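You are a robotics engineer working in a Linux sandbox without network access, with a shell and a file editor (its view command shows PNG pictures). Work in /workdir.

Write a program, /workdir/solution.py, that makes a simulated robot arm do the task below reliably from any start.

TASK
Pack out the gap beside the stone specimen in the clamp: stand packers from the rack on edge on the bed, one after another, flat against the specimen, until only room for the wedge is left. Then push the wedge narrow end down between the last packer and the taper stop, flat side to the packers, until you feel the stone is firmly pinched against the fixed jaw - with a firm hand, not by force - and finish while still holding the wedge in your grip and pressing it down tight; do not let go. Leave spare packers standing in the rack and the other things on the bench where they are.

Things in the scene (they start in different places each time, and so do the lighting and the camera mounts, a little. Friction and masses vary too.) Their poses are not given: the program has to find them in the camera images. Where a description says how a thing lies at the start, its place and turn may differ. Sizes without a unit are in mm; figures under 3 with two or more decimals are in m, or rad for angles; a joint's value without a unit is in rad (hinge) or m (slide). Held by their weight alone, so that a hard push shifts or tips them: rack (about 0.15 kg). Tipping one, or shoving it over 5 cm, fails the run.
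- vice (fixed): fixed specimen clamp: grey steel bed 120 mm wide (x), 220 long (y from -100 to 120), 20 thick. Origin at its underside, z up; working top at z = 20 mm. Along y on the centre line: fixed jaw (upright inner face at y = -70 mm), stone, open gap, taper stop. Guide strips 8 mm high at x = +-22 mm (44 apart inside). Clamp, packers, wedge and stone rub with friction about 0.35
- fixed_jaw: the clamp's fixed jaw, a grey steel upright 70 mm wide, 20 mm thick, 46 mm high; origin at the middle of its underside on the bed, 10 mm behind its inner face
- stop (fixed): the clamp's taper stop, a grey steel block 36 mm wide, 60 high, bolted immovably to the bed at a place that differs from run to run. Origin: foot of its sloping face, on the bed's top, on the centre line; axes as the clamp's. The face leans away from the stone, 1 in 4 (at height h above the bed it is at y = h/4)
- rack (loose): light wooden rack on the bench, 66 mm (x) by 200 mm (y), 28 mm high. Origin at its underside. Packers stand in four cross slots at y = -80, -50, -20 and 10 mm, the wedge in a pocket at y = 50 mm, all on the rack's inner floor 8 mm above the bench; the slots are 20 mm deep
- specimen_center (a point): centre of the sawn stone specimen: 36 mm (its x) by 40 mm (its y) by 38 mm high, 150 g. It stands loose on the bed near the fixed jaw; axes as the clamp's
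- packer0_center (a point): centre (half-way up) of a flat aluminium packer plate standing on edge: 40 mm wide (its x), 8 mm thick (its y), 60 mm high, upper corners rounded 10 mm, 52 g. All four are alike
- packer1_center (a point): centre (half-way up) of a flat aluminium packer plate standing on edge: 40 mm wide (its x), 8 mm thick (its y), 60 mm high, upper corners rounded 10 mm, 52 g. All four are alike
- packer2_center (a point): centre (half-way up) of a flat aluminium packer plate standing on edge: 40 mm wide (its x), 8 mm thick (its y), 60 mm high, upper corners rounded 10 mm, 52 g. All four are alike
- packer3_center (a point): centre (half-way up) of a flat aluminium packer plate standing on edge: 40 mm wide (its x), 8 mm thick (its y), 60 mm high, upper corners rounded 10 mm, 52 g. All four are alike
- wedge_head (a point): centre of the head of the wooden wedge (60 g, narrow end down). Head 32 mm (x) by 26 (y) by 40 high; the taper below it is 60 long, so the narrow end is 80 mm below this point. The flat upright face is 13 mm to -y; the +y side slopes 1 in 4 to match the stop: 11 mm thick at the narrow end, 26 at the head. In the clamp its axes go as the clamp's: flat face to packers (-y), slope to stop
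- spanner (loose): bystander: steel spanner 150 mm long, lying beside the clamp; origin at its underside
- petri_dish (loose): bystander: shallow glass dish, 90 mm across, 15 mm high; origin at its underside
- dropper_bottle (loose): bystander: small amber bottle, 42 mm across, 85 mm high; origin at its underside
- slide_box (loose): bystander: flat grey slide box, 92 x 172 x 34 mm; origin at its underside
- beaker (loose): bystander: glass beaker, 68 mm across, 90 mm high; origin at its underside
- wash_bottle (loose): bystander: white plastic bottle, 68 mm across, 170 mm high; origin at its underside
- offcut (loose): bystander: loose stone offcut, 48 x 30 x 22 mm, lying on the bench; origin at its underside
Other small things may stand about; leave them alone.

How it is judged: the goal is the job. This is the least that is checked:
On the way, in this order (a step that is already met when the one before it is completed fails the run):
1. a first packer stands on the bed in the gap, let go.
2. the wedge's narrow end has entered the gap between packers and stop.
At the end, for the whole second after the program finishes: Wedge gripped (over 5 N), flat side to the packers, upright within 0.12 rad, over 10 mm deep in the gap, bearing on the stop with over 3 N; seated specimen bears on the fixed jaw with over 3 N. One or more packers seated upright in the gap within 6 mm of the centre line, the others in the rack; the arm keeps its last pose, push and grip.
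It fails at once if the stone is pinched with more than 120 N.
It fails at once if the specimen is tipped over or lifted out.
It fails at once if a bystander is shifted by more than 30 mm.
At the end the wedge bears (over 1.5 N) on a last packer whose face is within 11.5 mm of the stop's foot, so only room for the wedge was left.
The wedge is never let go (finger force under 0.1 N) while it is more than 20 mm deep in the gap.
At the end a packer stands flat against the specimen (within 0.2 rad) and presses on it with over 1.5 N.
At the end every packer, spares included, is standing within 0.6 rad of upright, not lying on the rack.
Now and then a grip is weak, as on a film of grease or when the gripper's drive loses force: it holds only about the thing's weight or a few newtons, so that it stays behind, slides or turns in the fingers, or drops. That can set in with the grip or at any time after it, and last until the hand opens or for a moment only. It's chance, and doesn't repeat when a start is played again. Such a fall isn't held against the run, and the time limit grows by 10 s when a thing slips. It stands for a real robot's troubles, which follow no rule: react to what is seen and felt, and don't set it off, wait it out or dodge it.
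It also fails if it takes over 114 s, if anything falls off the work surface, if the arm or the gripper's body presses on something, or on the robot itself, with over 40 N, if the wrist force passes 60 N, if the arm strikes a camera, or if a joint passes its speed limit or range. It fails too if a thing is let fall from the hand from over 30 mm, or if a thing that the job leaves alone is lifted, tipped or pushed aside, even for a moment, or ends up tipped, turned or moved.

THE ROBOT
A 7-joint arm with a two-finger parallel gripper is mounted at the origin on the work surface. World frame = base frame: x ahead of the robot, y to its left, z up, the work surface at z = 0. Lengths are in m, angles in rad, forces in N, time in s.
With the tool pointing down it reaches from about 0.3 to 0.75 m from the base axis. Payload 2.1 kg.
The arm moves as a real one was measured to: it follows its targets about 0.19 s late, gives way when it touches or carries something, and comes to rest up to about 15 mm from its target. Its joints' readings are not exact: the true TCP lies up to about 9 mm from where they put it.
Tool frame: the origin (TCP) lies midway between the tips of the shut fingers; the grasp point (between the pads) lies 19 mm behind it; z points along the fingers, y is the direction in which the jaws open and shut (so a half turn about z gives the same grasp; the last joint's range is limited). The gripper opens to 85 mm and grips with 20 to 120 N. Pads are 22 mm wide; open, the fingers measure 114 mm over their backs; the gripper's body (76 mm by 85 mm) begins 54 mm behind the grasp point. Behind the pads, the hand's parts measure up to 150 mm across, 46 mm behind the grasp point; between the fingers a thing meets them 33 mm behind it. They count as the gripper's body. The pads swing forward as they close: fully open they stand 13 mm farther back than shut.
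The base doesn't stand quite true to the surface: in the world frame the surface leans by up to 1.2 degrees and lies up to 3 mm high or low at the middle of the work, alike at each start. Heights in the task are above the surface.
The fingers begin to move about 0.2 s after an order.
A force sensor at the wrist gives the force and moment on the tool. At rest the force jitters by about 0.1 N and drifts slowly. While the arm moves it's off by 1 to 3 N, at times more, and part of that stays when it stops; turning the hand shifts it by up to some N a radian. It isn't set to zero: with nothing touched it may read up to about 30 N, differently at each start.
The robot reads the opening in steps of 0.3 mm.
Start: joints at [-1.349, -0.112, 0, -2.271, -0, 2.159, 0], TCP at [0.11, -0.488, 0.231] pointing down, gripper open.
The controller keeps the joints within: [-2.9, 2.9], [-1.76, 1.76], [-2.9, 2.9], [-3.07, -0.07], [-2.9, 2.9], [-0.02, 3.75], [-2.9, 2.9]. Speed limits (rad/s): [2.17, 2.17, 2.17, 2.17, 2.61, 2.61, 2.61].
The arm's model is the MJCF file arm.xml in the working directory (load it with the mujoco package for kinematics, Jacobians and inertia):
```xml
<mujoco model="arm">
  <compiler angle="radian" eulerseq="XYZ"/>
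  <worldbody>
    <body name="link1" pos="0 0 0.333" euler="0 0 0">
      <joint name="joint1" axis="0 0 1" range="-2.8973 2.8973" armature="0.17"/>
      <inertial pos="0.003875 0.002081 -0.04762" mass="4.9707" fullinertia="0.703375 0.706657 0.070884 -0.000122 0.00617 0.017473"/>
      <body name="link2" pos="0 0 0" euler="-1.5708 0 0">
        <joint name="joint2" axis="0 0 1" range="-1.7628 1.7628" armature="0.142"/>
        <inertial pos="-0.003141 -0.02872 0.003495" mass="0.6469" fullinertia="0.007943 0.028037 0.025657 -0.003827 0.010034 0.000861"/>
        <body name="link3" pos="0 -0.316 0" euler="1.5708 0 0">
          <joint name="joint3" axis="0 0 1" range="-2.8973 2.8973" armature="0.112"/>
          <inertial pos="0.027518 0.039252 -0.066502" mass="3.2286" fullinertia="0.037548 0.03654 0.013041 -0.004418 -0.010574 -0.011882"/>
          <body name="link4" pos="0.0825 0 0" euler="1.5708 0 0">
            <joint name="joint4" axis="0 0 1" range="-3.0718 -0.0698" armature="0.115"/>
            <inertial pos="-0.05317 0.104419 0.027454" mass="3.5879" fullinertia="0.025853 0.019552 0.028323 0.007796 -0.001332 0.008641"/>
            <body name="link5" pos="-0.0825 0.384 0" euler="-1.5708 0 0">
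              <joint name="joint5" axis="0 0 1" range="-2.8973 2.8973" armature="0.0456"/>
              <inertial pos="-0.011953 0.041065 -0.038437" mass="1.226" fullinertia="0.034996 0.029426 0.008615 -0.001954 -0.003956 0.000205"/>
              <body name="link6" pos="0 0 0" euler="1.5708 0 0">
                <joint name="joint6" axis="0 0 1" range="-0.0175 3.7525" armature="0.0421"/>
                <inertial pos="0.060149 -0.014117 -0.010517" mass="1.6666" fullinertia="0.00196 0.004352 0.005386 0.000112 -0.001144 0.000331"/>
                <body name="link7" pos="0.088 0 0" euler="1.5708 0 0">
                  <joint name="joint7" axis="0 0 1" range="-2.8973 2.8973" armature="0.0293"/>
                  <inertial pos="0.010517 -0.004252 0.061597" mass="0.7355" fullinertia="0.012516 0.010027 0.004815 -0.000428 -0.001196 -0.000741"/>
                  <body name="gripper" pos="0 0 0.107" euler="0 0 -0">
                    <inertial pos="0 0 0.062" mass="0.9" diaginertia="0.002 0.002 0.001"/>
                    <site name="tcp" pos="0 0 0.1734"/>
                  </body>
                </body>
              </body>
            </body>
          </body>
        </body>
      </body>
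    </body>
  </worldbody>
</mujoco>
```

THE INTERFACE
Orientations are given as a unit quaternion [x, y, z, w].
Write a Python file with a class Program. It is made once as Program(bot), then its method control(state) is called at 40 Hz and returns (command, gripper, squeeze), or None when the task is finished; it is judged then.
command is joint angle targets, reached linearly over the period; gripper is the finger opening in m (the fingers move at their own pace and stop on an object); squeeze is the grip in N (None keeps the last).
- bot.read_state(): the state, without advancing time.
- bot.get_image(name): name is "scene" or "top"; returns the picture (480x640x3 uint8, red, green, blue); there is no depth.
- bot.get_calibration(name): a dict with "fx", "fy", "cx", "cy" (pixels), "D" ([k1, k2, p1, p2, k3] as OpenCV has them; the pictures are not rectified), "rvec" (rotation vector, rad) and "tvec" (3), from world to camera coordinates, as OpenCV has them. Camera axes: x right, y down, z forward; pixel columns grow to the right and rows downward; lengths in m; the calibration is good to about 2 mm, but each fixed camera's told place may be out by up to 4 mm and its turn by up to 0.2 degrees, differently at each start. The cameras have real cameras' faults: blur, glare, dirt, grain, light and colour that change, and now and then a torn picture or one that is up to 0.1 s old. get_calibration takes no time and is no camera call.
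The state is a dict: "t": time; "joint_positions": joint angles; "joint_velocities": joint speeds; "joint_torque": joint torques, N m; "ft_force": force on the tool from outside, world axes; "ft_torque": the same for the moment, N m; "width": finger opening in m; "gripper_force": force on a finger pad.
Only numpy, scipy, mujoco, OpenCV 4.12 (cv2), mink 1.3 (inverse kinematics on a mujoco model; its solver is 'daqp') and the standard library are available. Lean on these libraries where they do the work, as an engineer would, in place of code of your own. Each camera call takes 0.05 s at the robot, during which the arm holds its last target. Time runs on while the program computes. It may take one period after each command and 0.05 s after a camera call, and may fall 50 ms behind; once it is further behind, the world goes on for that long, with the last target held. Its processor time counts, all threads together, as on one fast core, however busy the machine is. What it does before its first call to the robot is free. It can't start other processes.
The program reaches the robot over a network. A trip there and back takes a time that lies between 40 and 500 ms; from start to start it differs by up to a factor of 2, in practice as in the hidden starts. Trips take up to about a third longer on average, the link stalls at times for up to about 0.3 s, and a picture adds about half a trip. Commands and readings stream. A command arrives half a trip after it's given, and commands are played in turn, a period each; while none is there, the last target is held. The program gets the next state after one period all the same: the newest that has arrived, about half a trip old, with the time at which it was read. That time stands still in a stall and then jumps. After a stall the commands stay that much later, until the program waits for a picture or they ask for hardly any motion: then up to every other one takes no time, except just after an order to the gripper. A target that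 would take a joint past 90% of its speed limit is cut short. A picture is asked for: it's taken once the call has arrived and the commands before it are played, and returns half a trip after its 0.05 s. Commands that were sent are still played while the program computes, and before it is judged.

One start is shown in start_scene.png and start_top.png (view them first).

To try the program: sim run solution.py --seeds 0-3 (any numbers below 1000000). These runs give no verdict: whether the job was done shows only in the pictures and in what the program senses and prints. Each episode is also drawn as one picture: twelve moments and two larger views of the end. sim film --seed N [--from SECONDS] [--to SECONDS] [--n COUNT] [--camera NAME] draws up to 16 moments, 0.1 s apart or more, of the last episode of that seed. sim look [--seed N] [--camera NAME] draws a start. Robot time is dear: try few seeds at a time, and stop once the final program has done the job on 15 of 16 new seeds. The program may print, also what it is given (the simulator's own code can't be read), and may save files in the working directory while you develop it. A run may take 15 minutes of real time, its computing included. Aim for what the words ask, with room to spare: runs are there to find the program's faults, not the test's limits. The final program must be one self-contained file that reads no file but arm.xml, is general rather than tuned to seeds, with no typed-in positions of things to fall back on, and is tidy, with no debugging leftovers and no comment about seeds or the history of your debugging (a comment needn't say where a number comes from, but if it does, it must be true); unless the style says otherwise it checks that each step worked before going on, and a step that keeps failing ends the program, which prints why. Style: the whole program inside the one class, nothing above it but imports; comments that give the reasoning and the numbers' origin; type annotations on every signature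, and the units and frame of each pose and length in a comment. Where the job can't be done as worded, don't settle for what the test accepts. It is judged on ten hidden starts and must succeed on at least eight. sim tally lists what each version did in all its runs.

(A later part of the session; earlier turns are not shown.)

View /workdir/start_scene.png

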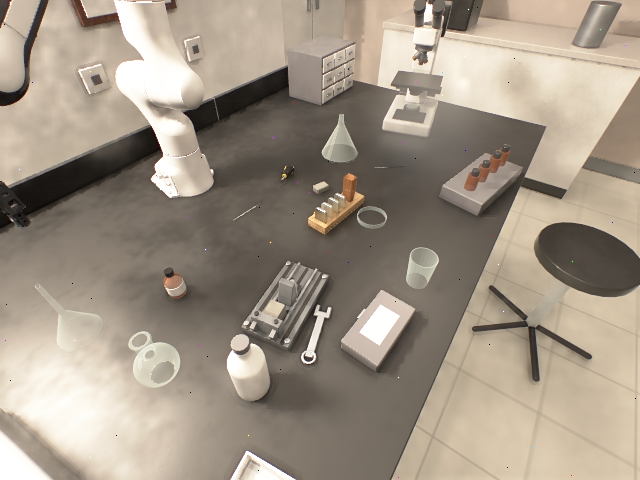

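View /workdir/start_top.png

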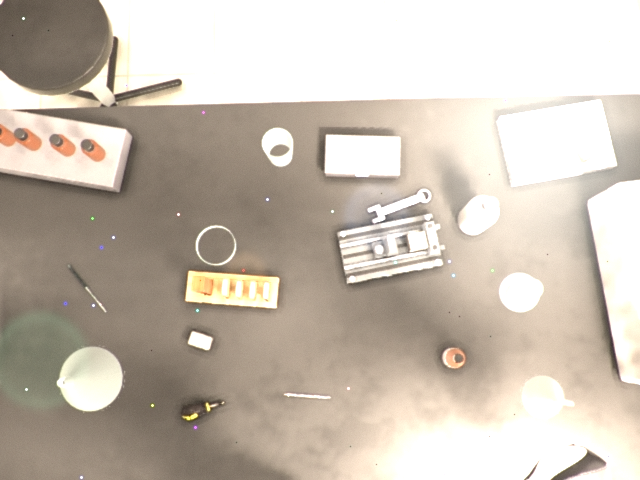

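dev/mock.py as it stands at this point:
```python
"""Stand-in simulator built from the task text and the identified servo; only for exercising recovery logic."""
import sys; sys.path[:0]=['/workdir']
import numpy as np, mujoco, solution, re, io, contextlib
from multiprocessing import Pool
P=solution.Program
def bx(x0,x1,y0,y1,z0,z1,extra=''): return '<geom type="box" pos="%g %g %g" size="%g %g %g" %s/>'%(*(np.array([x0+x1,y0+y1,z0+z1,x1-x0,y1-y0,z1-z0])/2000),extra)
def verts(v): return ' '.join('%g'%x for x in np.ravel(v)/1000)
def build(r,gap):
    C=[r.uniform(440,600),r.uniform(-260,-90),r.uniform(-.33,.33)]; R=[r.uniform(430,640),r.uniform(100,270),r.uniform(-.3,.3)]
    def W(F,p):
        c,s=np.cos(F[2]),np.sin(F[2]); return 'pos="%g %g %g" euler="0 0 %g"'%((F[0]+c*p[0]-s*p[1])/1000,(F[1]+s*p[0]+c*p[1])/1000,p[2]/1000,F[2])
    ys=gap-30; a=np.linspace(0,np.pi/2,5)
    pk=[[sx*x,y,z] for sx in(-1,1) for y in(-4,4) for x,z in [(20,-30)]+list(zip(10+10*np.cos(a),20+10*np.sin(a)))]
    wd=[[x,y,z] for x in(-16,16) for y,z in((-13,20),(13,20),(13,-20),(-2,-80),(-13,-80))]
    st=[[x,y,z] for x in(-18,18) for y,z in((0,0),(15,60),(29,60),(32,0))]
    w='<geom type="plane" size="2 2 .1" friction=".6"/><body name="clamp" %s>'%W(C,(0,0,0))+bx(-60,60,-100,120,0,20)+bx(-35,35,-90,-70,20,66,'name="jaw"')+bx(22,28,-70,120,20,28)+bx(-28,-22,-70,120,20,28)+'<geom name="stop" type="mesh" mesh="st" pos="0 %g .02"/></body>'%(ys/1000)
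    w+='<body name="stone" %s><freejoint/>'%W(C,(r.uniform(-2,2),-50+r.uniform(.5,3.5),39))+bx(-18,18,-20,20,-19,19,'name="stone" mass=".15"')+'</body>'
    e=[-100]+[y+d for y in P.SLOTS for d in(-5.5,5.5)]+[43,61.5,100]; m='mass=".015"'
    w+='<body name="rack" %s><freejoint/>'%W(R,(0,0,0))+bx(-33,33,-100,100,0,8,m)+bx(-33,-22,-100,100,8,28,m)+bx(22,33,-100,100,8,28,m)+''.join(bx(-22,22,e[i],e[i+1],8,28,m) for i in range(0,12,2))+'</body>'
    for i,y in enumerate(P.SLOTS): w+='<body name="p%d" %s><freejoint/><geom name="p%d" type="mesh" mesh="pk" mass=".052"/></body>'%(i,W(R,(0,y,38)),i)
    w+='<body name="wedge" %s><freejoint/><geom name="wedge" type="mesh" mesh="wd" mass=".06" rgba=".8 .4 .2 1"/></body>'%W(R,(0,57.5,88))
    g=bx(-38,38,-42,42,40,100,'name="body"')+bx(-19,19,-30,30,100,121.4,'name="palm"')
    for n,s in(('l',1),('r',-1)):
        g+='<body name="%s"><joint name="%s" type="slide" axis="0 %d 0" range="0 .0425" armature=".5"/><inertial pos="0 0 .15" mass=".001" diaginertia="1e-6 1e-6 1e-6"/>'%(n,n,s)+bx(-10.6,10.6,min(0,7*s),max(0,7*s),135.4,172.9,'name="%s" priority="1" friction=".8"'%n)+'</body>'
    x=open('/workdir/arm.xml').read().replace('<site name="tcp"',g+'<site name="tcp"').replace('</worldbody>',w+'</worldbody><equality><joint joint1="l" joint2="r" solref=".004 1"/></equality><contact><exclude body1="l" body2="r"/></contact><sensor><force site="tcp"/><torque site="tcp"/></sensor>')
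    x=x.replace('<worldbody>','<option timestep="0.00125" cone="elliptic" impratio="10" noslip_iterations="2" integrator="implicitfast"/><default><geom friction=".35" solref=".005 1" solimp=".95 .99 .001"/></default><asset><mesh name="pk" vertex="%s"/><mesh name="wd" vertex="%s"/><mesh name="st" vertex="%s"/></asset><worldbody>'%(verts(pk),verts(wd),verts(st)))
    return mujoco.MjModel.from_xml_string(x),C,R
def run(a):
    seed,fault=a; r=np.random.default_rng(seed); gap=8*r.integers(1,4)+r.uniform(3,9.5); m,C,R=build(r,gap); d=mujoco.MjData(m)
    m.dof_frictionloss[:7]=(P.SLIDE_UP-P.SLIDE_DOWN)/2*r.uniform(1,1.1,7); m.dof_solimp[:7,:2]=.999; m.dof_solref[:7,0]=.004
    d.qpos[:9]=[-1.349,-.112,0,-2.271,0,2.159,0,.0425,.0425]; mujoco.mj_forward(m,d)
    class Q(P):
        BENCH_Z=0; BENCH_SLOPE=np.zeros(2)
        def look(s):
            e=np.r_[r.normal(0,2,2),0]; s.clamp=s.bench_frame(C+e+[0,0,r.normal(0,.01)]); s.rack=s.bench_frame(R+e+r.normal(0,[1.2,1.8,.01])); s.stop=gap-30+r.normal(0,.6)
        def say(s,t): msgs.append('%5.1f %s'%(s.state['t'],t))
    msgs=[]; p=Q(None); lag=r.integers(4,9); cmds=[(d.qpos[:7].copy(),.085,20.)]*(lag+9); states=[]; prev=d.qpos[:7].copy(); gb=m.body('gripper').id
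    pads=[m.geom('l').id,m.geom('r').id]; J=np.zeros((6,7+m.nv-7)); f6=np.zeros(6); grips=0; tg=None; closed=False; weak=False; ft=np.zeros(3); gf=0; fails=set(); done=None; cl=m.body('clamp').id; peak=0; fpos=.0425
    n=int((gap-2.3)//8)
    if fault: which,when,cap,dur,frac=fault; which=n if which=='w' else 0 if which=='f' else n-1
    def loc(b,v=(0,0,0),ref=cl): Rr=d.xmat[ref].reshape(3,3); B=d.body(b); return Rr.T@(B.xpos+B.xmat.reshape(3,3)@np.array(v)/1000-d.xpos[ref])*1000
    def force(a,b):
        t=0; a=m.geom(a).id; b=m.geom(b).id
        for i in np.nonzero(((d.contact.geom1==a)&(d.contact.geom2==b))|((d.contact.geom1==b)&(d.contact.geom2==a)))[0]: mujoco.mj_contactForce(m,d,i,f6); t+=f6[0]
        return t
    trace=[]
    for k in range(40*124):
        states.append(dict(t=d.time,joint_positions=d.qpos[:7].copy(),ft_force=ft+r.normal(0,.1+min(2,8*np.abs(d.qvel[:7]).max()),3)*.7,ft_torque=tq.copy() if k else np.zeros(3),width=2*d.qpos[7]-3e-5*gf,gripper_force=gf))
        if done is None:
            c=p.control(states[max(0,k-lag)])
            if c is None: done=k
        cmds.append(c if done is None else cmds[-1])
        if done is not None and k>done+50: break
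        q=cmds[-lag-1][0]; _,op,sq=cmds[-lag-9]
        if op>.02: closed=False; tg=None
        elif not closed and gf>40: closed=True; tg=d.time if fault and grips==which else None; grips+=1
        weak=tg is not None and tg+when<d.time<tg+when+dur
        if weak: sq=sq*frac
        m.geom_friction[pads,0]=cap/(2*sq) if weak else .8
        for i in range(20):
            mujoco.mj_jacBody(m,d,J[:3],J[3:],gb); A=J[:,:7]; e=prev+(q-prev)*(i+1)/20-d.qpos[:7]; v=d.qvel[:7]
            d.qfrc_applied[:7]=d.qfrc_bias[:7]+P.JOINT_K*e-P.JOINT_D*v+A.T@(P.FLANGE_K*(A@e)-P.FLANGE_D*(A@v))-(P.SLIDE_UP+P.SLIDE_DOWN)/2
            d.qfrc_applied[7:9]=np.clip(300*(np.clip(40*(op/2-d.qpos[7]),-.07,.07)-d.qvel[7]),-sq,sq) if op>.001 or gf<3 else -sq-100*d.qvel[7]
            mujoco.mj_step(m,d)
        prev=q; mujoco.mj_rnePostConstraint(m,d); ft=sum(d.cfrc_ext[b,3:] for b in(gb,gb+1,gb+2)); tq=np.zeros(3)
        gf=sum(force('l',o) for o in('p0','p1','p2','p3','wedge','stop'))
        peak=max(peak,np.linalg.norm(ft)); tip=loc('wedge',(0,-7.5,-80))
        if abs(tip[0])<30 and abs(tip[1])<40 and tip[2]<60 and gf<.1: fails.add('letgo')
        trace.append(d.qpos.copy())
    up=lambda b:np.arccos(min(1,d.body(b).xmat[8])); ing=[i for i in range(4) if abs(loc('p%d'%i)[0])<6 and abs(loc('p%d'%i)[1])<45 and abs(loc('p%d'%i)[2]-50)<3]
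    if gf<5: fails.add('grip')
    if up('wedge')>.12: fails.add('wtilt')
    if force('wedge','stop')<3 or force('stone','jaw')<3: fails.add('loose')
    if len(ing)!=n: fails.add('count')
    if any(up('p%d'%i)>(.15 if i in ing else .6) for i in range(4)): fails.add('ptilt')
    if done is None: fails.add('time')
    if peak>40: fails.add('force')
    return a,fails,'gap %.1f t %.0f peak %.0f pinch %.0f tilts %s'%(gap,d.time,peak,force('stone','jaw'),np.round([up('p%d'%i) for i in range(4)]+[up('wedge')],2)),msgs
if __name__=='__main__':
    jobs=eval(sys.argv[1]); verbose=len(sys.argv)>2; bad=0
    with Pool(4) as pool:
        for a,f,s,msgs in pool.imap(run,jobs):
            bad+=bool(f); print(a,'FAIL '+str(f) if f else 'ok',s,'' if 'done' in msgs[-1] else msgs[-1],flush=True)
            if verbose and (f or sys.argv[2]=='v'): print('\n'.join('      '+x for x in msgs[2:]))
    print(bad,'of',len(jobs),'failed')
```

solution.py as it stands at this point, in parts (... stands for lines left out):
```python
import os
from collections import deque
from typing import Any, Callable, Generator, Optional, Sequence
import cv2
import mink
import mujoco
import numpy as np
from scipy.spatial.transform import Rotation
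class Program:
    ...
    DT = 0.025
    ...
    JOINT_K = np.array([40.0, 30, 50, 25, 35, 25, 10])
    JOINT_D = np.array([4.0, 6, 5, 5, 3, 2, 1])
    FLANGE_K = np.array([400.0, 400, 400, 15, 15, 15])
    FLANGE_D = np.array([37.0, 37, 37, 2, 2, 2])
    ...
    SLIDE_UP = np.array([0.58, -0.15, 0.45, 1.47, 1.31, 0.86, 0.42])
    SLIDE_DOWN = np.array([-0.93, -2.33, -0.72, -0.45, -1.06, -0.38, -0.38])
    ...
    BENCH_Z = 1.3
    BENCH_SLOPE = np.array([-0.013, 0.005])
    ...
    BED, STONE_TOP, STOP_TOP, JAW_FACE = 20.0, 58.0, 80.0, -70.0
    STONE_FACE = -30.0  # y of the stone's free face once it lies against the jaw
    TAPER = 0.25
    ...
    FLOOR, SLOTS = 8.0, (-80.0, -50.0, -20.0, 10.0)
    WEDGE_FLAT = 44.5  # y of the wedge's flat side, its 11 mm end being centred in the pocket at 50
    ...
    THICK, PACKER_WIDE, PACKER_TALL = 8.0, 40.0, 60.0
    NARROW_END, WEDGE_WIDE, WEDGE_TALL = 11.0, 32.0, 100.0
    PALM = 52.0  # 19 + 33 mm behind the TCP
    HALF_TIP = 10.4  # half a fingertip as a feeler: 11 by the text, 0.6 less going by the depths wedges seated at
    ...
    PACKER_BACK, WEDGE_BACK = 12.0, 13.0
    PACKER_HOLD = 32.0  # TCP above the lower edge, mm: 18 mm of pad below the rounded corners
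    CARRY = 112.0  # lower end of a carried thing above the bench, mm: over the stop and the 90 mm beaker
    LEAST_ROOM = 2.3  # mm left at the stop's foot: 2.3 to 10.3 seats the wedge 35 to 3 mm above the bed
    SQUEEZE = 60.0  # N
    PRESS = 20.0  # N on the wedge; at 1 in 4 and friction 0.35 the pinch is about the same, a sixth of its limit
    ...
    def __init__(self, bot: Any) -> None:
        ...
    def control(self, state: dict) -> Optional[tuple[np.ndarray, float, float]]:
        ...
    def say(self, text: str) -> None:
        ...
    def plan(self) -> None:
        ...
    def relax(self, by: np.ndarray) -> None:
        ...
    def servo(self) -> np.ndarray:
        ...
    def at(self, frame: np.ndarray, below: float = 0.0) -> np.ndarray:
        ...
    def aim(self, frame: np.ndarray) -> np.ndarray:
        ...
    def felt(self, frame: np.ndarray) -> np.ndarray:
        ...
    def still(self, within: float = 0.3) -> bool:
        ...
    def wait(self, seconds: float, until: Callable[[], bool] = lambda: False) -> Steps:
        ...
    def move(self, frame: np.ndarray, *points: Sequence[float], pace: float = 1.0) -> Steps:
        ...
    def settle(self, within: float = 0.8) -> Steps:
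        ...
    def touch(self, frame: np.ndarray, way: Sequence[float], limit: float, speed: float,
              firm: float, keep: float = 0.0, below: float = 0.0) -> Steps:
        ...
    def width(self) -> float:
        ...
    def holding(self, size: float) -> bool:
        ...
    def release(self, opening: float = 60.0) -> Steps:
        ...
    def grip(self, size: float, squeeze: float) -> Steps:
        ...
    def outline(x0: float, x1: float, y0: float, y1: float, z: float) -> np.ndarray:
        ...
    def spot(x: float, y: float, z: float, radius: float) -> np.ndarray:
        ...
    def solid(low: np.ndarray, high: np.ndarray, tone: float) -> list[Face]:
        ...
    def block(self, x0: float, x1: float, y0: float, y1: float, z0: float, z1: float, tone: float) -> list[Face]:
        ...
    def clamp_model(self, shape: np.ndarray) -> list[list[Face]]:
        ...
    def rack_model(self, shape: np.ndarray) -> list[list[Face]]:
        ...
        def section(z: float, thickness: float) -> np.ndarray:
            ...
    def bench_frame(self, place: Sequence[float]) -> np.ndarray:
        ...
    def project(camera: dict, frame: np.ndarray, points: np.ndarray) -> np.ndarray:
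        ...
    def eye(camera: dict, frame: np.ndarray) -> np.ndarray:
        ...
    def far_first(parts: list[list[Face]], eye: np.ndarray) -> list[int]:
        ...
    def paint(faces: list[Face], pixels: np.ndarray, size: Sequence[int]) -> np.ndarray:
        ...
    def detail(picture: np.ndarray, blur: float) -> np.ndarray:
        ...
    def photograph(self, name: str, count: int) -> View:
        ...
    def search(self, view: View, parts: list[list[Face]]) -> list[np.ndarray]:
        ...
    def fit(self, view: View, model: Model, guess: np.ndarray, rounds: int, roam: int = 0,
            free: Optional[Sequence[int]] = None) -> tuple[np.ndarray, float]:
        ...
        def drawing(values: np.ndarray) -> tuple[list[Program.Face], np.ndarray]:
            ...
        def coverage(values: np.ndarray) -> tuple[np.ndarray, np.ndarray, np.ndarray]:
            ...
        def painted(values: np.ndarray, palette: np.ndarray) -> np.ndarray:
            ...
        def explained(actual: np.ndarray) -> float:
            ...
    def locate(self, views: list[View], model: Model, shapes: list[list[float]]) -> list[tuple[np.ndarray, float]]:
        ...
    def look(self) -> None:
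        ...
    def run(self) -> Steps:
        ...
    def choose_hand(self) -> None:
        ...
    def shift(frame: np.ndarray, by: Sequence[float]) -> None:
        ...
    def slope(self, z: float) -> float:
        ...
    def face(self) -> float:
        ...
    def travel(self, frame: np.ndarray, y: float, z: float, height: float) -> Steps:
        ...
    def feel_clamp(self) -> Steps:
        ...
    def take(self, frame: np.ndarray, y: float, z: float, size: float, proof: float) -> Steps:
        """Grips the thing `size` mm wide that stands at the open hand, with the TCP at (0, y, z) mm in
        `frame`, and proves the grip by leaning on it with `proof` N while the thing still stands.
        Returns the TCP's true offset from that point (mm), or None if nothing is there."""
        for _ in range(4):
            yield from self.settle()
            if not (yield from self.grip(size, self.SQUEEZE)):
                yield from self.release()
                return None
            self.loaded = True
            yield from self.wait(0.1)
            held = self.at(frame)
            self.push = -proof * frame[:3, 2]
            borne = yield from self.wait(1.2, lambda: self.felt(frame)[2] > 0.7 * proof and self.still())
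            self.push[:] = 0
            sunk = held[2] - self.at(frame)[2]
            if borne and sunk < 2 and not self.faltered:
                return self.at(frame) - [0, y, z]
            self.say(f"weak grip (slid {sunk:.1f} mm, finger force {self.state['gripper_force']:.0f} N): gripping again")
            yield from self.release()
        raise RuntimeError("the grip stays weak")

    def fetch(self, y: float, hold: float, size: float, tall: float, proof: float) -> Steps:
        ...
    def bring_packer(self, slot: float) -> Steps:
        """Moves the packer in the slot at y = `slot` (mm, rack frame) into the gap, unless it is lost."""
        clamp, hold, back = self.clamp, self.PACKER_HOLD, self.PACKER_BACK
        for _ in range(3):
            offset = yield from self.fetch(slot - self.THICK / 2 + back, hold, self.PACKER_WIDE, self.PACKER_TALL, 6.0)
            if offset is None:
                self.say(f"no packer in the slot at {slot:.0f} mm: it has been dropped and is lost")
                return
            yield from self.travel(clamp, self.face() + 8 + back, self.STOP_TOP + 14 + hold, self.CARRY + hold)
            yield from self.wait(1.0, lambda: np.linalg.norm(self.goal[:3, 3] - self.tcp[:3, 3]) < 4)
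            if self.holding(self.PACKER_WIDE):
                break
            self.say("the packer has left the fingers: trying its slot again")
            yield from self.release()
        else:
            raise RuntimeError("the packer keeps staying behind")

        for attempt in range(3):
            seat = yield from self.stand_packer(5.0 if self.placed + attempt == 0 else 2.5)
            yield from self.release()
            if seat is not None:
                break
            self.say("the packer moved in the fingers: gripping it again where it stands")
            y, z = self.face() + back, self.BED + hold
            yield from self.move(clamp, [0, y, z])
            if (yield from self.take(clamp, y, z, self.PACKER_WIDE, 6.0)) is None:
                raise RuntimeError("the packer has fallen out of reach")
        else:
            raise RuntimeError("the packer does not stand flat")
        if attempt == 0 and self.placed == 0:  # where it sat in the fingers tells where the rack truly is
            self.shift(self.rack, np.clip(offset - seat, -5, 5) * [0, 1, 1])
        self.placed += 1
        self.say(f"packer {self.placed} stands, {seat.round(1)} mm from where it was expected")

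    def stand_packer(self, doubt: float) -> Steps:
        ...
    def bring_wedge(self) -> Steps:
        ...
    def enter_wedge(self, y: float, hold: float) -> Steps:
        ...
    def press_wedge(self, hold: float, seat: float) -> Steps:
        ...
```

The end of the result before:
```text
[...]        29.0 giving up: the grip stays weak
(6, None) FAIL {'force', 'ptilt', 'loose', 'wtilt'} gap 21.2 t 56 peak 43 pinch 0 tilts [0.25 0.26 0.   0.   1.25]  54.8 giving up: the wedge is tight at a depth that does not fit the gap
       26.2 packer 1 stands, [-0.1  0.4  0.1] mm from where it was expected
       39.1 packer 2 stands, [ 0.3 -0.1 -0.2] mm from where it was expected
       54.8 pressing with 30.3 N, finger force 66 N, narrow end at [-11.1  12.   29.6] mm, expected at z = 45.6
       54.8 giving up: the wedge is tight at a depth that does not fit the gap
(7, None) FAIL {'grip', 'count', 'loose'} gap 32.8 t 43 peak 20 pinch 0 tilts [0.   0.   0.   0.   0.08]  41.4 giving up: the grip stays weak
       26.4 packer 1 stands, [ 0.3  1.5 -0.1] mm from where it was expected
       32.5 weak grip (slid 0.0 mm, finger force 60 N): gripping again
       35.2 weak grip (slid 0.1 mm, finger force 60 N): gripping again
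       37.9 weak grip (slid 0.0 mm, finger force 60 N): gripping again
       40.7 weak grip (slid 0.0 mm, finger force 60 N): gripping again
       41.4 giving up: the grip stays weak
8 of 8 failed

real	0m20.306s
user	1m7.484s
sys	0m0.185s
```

```bash
cd /workdir; python - <<'E'
s=open('solution.py').read()
s=s.replace('''            borne = yield from self.wait(1.2, lambda: self.felt(frame)[2] > 0.7 * proof and self.still())
''','''            yield from self.wait(1.0, lambda: self.faltered or (self.felt(frame)[2] > 0.7 * proof and self.still()))
''').replace("if borne and sunk < 2 and","if sunk < 2 and").replace("self.PACKER_TALL, 6.0","self.PACKER_TALL, 8.0").replace("self.PACKER_WIDE, 6.0","self.PACKER_WIDE, 8.0")
open('solution.py','w').write(s)
s=open('dev/mock.py').read()
s=s.replace('integrator="implicitfast"/>','integrator="implicitfast"><flag multiccd="enable"/></option>').replace('priority="1"','priority="1" condim="4" solref=".005 1"').replace("m.geom_friction[pads,0]=cap/(2*sq) if weak else .8","m.geom_friction[pads,:2]=np.array([1,.005])*(cap/(2*sq) if weak else .8)")
s=s.replace("peak=max(peak,np.linalg.norm(ft))","peak=max(peak,min(np.linalg.norm(ft),np.linalg.norm(states[-1]['ft_force'])))")
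open('dev/mock.py','w').write(s)
E
export OMP_NUM_THREADS=1 OPENBLAS_NUM_THREADS=1; time python dev/mock.py "[(s,None) for s in range(12)]" f
```

```text
(0, None) FAIL {'wtilt', 'loose', 'grip'} gap 28.8 t 64 peak 31 pinch 0 tilts [0.   0.   0.   0.   0.38]  62.5 giving up: the wedge is not in its pocket
       27.4 packer 1 stands, [ 0.   2.  -0.5] mm from where it was expected
       41.8 packer 2 stands, [ 0.  -0.2 -0.5] mm from where it was expected
       56.4 packer 3 stands, [-0.1 -0.2 -0.5] mm from where it was expected
       62.5 giving up: the wedge is not in its pocket
(1, None) FAIL {'wtilt', 'loose', 'grip'} gap 25.2 t 45 peak 23 pinch 0 tilts [0.   0.   0.   0.   1.33]  43.5 giving up: the wedge is not in its pocket
       25.4 packer 1 stands, [ 0.2 -4.9  0.1] mm from where it was expected
       37.8 packer 2 stands, [1.3 0.1 0.1] mm from where it was expected
       43.5 giving up: the wedge is not in its pocket
(2, None) FAIL {'wtilt', 'loose', 'count', 'ptilt'} gap 28.9 t 68 peak 28 pinch 0 tilts [0.22 0.3  0.24 0.   1.66]  67.0 giving up: the wedge is tight at a depth that does not fit the gap
       26.1 packer 1 stands, [ 0.1 -2.9 -0.2] mm from where it was expected
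       38.7 packer 2 stands, [ 0.1 -0.3 -0.2] mm from where it was expected
       51.1 packer 3 stands, [ 0.1 -0.2 -0. ] mm from where it was expected
       67.0 pressing with 19.1 N, finger force 61 N, narrow end at [-1.8  6.9 34.5] mm, expected at z = 46.0
       67.0 giving up: the wedge is tight at a depth that does not fit the gap
(3, None) FAIL {'loose', 'grip'} gap 28.5 t 53 peak 21 pinch 0 tilts [0.   0.   0.   0.   0.12]  51.2 giving up: the wedge is not in its pocket
       23.7 packer 1 stands, [ 0.3 -0.1 -0.2] mm from where it was expected
       34.8 packer 2 stands, [ 0.5 -0.3  0.3] mm from where it was expected
       46.4 packer 3 stands, [ 0.4 -0.2  0.1] mm from where it was expected
       51.2 giving up: the wedge is not in its pocket
(4, None) FAIL {'wtilt', 'loose', 'grip'} gap 30.3 t 65 peak 9 pinch 0 tilts [0.   0.   0.   0.   1.97]  63.3 giving up: the wedge is not in its pocket
       28.3 packer 1 stands, [-0.1  2.7  0.1] mm from where it was expected
       42.6 packer 2 stands, [-0.3 -0.4  0.2] mm from where it was expected
       57.0 packer 3 stands, [ 0.3 -0.6  0.3] mm from where it was expected
       63.3 giving up: the wedge is not in its pocket
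(5, None) FAIL {'wtilt', 'loose', 'ptilt'} gap 32.3 t 74 peak 29 pinch 0 tilts [0.22 0.22 0.22 0.   1.37] 
       27.6 packer 1 stands, [ 0.7  0.9 -0. ] mm from where it was expected
       41.4 packer 2 stands, [ 0.7 -0.3  0.1] mm from where it was expected
       55.2 packer 3 stands, [ 0.6 -0.1  0. ] mm from where it was expected
       72.8 pressing with 27.3 N, finger force 65 N, narrow end at [-2.5  9.5 27.1] mm, expected at z = 32.7
       72.8 done: the stone is pinched
(6, None) FAIL {'loose'} gap 21.2 t 57 peak 39 pinch 2 tilts [0.01 0.01 0.   0.   0.01]  55.5 giving up: the wedge is tight at a depth that does not fit the gap
       26.0 packer 1 stands, [ 0.3  0.4 -0. ] mm from where it was expected
       38.9 packer 2 stands, [ 0.3 -0.1 -0.2] mm from where it was expected
       55.5 pressing with 24.6 N, finger force 61 N, narrow end at [-4.6 -7.8 15.2] mm, expected at z = 45.6
       55.5 giving up: the wedge is tight at a depth that does not fit the gap
(7, None) FAIL {'wtilt', 'loose'} gap 32.8 t 73 peak 27 pinch 10 tilts [0.   0.   0.   0.15 1.34]  71.8 giving up: the wedge is tight at a depth that does not fit the gap
       26.3 packer 1 stands, [ 0.2  1.6 -0.1] mm from where it was expected
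       40.0 packer 2 stands, [ 0.3 -0.4 -0.4] mm from where it was expected
       53.2 packer 3 stands, [ 0.4 -0.5 -0.3] mm from where it was expected
       71.8 pressing with 22.0 N, finger force 55 N, narrow end at [-5.4  3.5 12.7] mm, expected at z = 31.5
       71.8 giving up: the wedge is tight at a depth that does not fit the gap
(8, None) FAIL {'loose'} gap 33.4 t 66 peak 30 pinch 2 tilts [0.03 0.03 0.03 0.   0.02] 
       24.1 packer 1 stands, [ 0.1 -0.5  0.4] mm from where it was expected
       35.9 packer 2 stands, [ 0.2 -0.2  0.2] mm from where it was expected
       47.9 packer 3 stands, [ 0.3 -0.2  0.2] mm from where it was expected
       64.2 pressing with 23.1 N, finger force 63 N, narrow end at [-6.9  3.1 21.4] mm, expected at z = 29.5
       64.2 done: the stone is pinched
(9, None) FAIL {'wtilt', 'loose', 'ptilt'} gap 20.9 t 58 peak 33 pinch 0 tilts [0.3  0.29 0.   0.   1.42]  57.0 giving up: the wedge is tight at a depth that does not fit the gap
       27.5 packer 1 stands, [ 0.3 -0.3 -0.3] mm from where it was expected
       41.2 packer 2 stands, [ 0.5 -0.2 -0.3] mm from where it was expected
       57.0 pressing with 30.0 N, finger force 66 N, narrow end at [-15.3   9.   27.8] mm, expected at z = 47.3
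       57.0 giving up: the wedge is tight at a depth that does not fit the gap
(10, None) FAIL {'wtilt', 'loose', 'grip'} gap 28.3 t 64 peak 13 pinch 0 tilts [0.   0.   0.   0.15 1.84]  62.4 giving up: the wedge is not in its pocket
       28.3 packer 1 stands, [ 0.1  0.  -0.1] mm from where it was expected
       42.2 packer 2 stands, [0.1 0.1 0.1] mm from where it was expected
       56.3 packer 3 stands, [ 0.2 -0.1  0.1] mm from where it was expected
       62.4 giving up: the wedge is not in its pocket
(11, None) FAIL {'force'} gap 14.2 t 53 peak 74 pinch 4 tilts [0.   0.   0.   0.   0.01]  51.5 giving up: the wedge does not come tight
       26.0 the packer moved in the fingers: gripping it again where it stands
       32.2 packer 1 stands, [ 0.1 -0.7 -0.1] mm from where it was expected
       51.5 giving up: the wedge does not come tight
12 of 12 failed

real	0m41.665s
user	2m35.054s
sys	0m0.190s
```

```bash
cd /workdir; python - <<'E'
s=open('dev/mock.py').read()
s=s.replace("((-13,20),(13,20),(13,-20),(-2,-80),(-13,-80))","((-13,-20),(13,-20),(-2,-80),(-13,-80))")
s=s.replace('''<geom name="wedge" type="mesh" mesh="wd" mass=".06" rgba=".8 .4 .2 1"/>''','''<geom name="head" type="box" size=".016 .013 .02" mass=".029"/><geom name="wedge" type="mesh" mesh="wd" mass=".031" contype="2" conaffinity="0"/>''')
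s=s.replace('<geom friction=".35"','<geom conaffinity="3" friction=".35"').replace('priority="1"','conaffinity="1" priority="1"').replace("'p3','wedge','stop'","'p3','head','stop'")
open('dev/mock.py','w').write(s)
E
export OMP_NUM_THREADS=1 OPENBLAS_NUM_THREADS=1; time python dev/mock.py "[(s,None) for s in range(12)]" f
```

```text
(0, None) FAIL {'force'} gap 28.8 t 81 peak 88 pinch 4 tilts [0. 0. 0. 0. 0.]  79.3 giving up: the wedge does not come tight
       27.4 packer 1 stands, [ 0.   2.  -0.5] mm from where it was expected
       41.9 packer 2 stands, [-0.1 -0.2 -0.6] mm from where it was expected
       56.4 packer 3 stands, [-0.  -0.2 -0.5] mm from where it was expected
       79.3 giving up: the wedge does not come tight
(1, None) ok gap 25.2 t 56 peak 27 pinch 11 tilts [0.   0.   0.   0.   0.01] 
(2, None) FAIL {'loose'} gap 28.9 t 68 peak 28 pinch 1 tilts [0.01 0.02 0.   0.   0.03]  67.1 giving up: the wedge is tight at a depth that does not fit the gap
       26.1 packer 1 stands, [ 0.1 -2.9 -0.2] mm from where it was expected
       38.5 packer 2 stands, [ 0.1 -0.3 -0.2] mm from where it was expected
       51.0 packer 3 stands, [ 0.2 -0.2 -0.1] mm from where it was expected
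       67.1 pressing with 26.7 N, finger force 61 N, narrow end at [-9.  -1.6 26.7] mm, expected at z = 46.0
       67.1 giving up: the wedge is tight at a depth that does not fit the gap
(3, None) FAIL {'loose'} gap 28.5 t 62 peak 27 pinch 0 tilts [0.01 0.   0.   0.   0.02]  60.7 giving up: the wedge is tight at a depth that does not fit the gap
       23.7 packer 1 stands, [ 0.3 -0.1 -0.2] mm from where it was expected
       34.9 packer 2 stands, [ 0.4 -0.3  0.3] mm from where it was expected
       46.5 packer 3 stands, [ 0.4 -0.3  0.1] mm from where it was expected
       60.7 pressing with 19.9 N, finger force 61 N, narrow end at [-10.8  -2.   26.9] mm, expected at z = 47.9
       60.7 giving up: the wedge is tight at a depth that does not fit the gap
(4, None) FAIL {'loose'} gap 30.3 t 76 peak 29 pinch 0 tilts [0.01 0.01 0.02 0.   0.05]  74.2 giving up: the wedge is tight at a depth that does not fit the gap
       28.3 packer 1 stands, [-0.1  2.8  0.1] mm from where it was expected
       42.6 packer 2 stands, [ 0.1 -0.6  0.2] mm from where it was expected
       57.1 packer 3 stands, [-0.1 -0.8  0.4] mm from where it was expected
       74.2 pressing with 29.2 N, finger force 62 N, narrow end at [-11.2  -0.8  27.2] mm, expected at z = 40.5
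       74.2 giving up: the wedge is tight at a depth that does not fit the gap
(5, None) FAIL {'loose'} gap 32.3 t 74 peak 34 pinch 1 tilts [0.03 0.02 0.02 0.   0.02] 
       27.6 packer 1 stands, [ 0.6  0.9 -0. ] mm from where it was expected
       41.4 packer 2 stands, [ 0.8 -0.4  0.2] mm from where it was expected
       55.2 packer 3 stands, [ 0.7 -0.1 -0. ] mm from where it was expected
       72.4 pressing with 23.3 N, finger force 60 N, narrow end at [-6.6  2.  26.8] mm, expected at z = 32.7
       72.4 done: the stone is pinched
(6, None) FAIL {'force', 'loose'} gap 21.2 t 61 peak 83 pinch 0 tilts [0.   0.   0.   0.   0.01]  59.9 giving up: the wedge does not come tight
       26.0 packer 1 stands, [ 0.3  0.4 -0. ] mm from where it was expected
       38.9 packer 2 stands, [ 0.3 -0.1 -0.2] mm from where it was expected
       59.9 giving up: the wedge does not come tight
(7, None) ok gap 32.8 t 72 peak 27 pinch 22 tilts [0.   0.   0.   0.   0.01] 
(8, None) FAIL {'loose'} gap 33.4 t 65 peak 27 pinch 2 tilts [0.   0.02 0.02 0.   0.04] 
       24.1 packer 1 stands, [ 0.1 -0.5  0.4] mm from where it was expected
       35.7 packer 2 stands, [ 0.2 -0.1  0.2] mm from where it was expected
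       47.6 packer 3 stands, [ 0.4 -0.2  0.2] mm from where it was expected
       63.2 pressing with 26.5 N, finger force 61 N, narrow end at [-6.9  3.2 26.7] mm, expected at z = 29.5
       63.2 done: the stone is pinched
(9, None) FAIL {'loose'} gap 20.9 t 59 peak 31 pinch 0 tilts [0.05 0.05 0.   0.   0.03]  57.8 giving up: the wedge is tight at a depth that does not fit the gap
       27.5 packer 1 stands, [ 0.3 -0.3 -0.3] mm from where it was expected
       41.2 packer 2 stands, [ 0.4 -0.2 -0.3] mm from where it was expected
       57.8 pressing with 28.4 N, finger force 62 N, narrow end at [-10.8  -9.8  25.7] mm, expected at z = 47.3
       57.8 giving up: the wedge is tight at a depth that does not fit the gap
(10, None) FAIL {'loose'} gap 28.3 t 75 peak 29 pinch 1 tilts [0.02 0.02 0.02 0.   0.03]  73.4 giving up: the wedge is tight at a depth that does not fit the gap
       28.3 packer 1 stands, [ 0.2  0.  -0.1] mm from where it was expected
       42.5 packer 2 stands, [0.  0.1 0.1] mm from where it was expected
       56.8 packer 3 stands, [ 0.3 -0.   0.1] mm from where it was expected
       73.4 pressing with 29.0 N, finger force 61 N, narrow end at [-10.5  -2.1  26.7] mm, expected at z = 48.9
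       73.4 giving up: the wedge is tight at a depth that does not fit the gap
(11, None) FAIL {'force'} gap 14.2 t 53 peak 75 pinch 225 tilts [0.   0.   0.   0.   0.01]  51.5 giving up: the wedge does not come tight
       26.0 the packer moved in the fingers: gripping it again where it stands
       32.1 packer 1 stands, [ 0.3 -0.5 -0.2] mm from where it was expected
       51.5 giving up: the wedge does not come tight
10 of 12 failed

real	0m59.329s
user	3m31.393s
sys	0m0.251s
```

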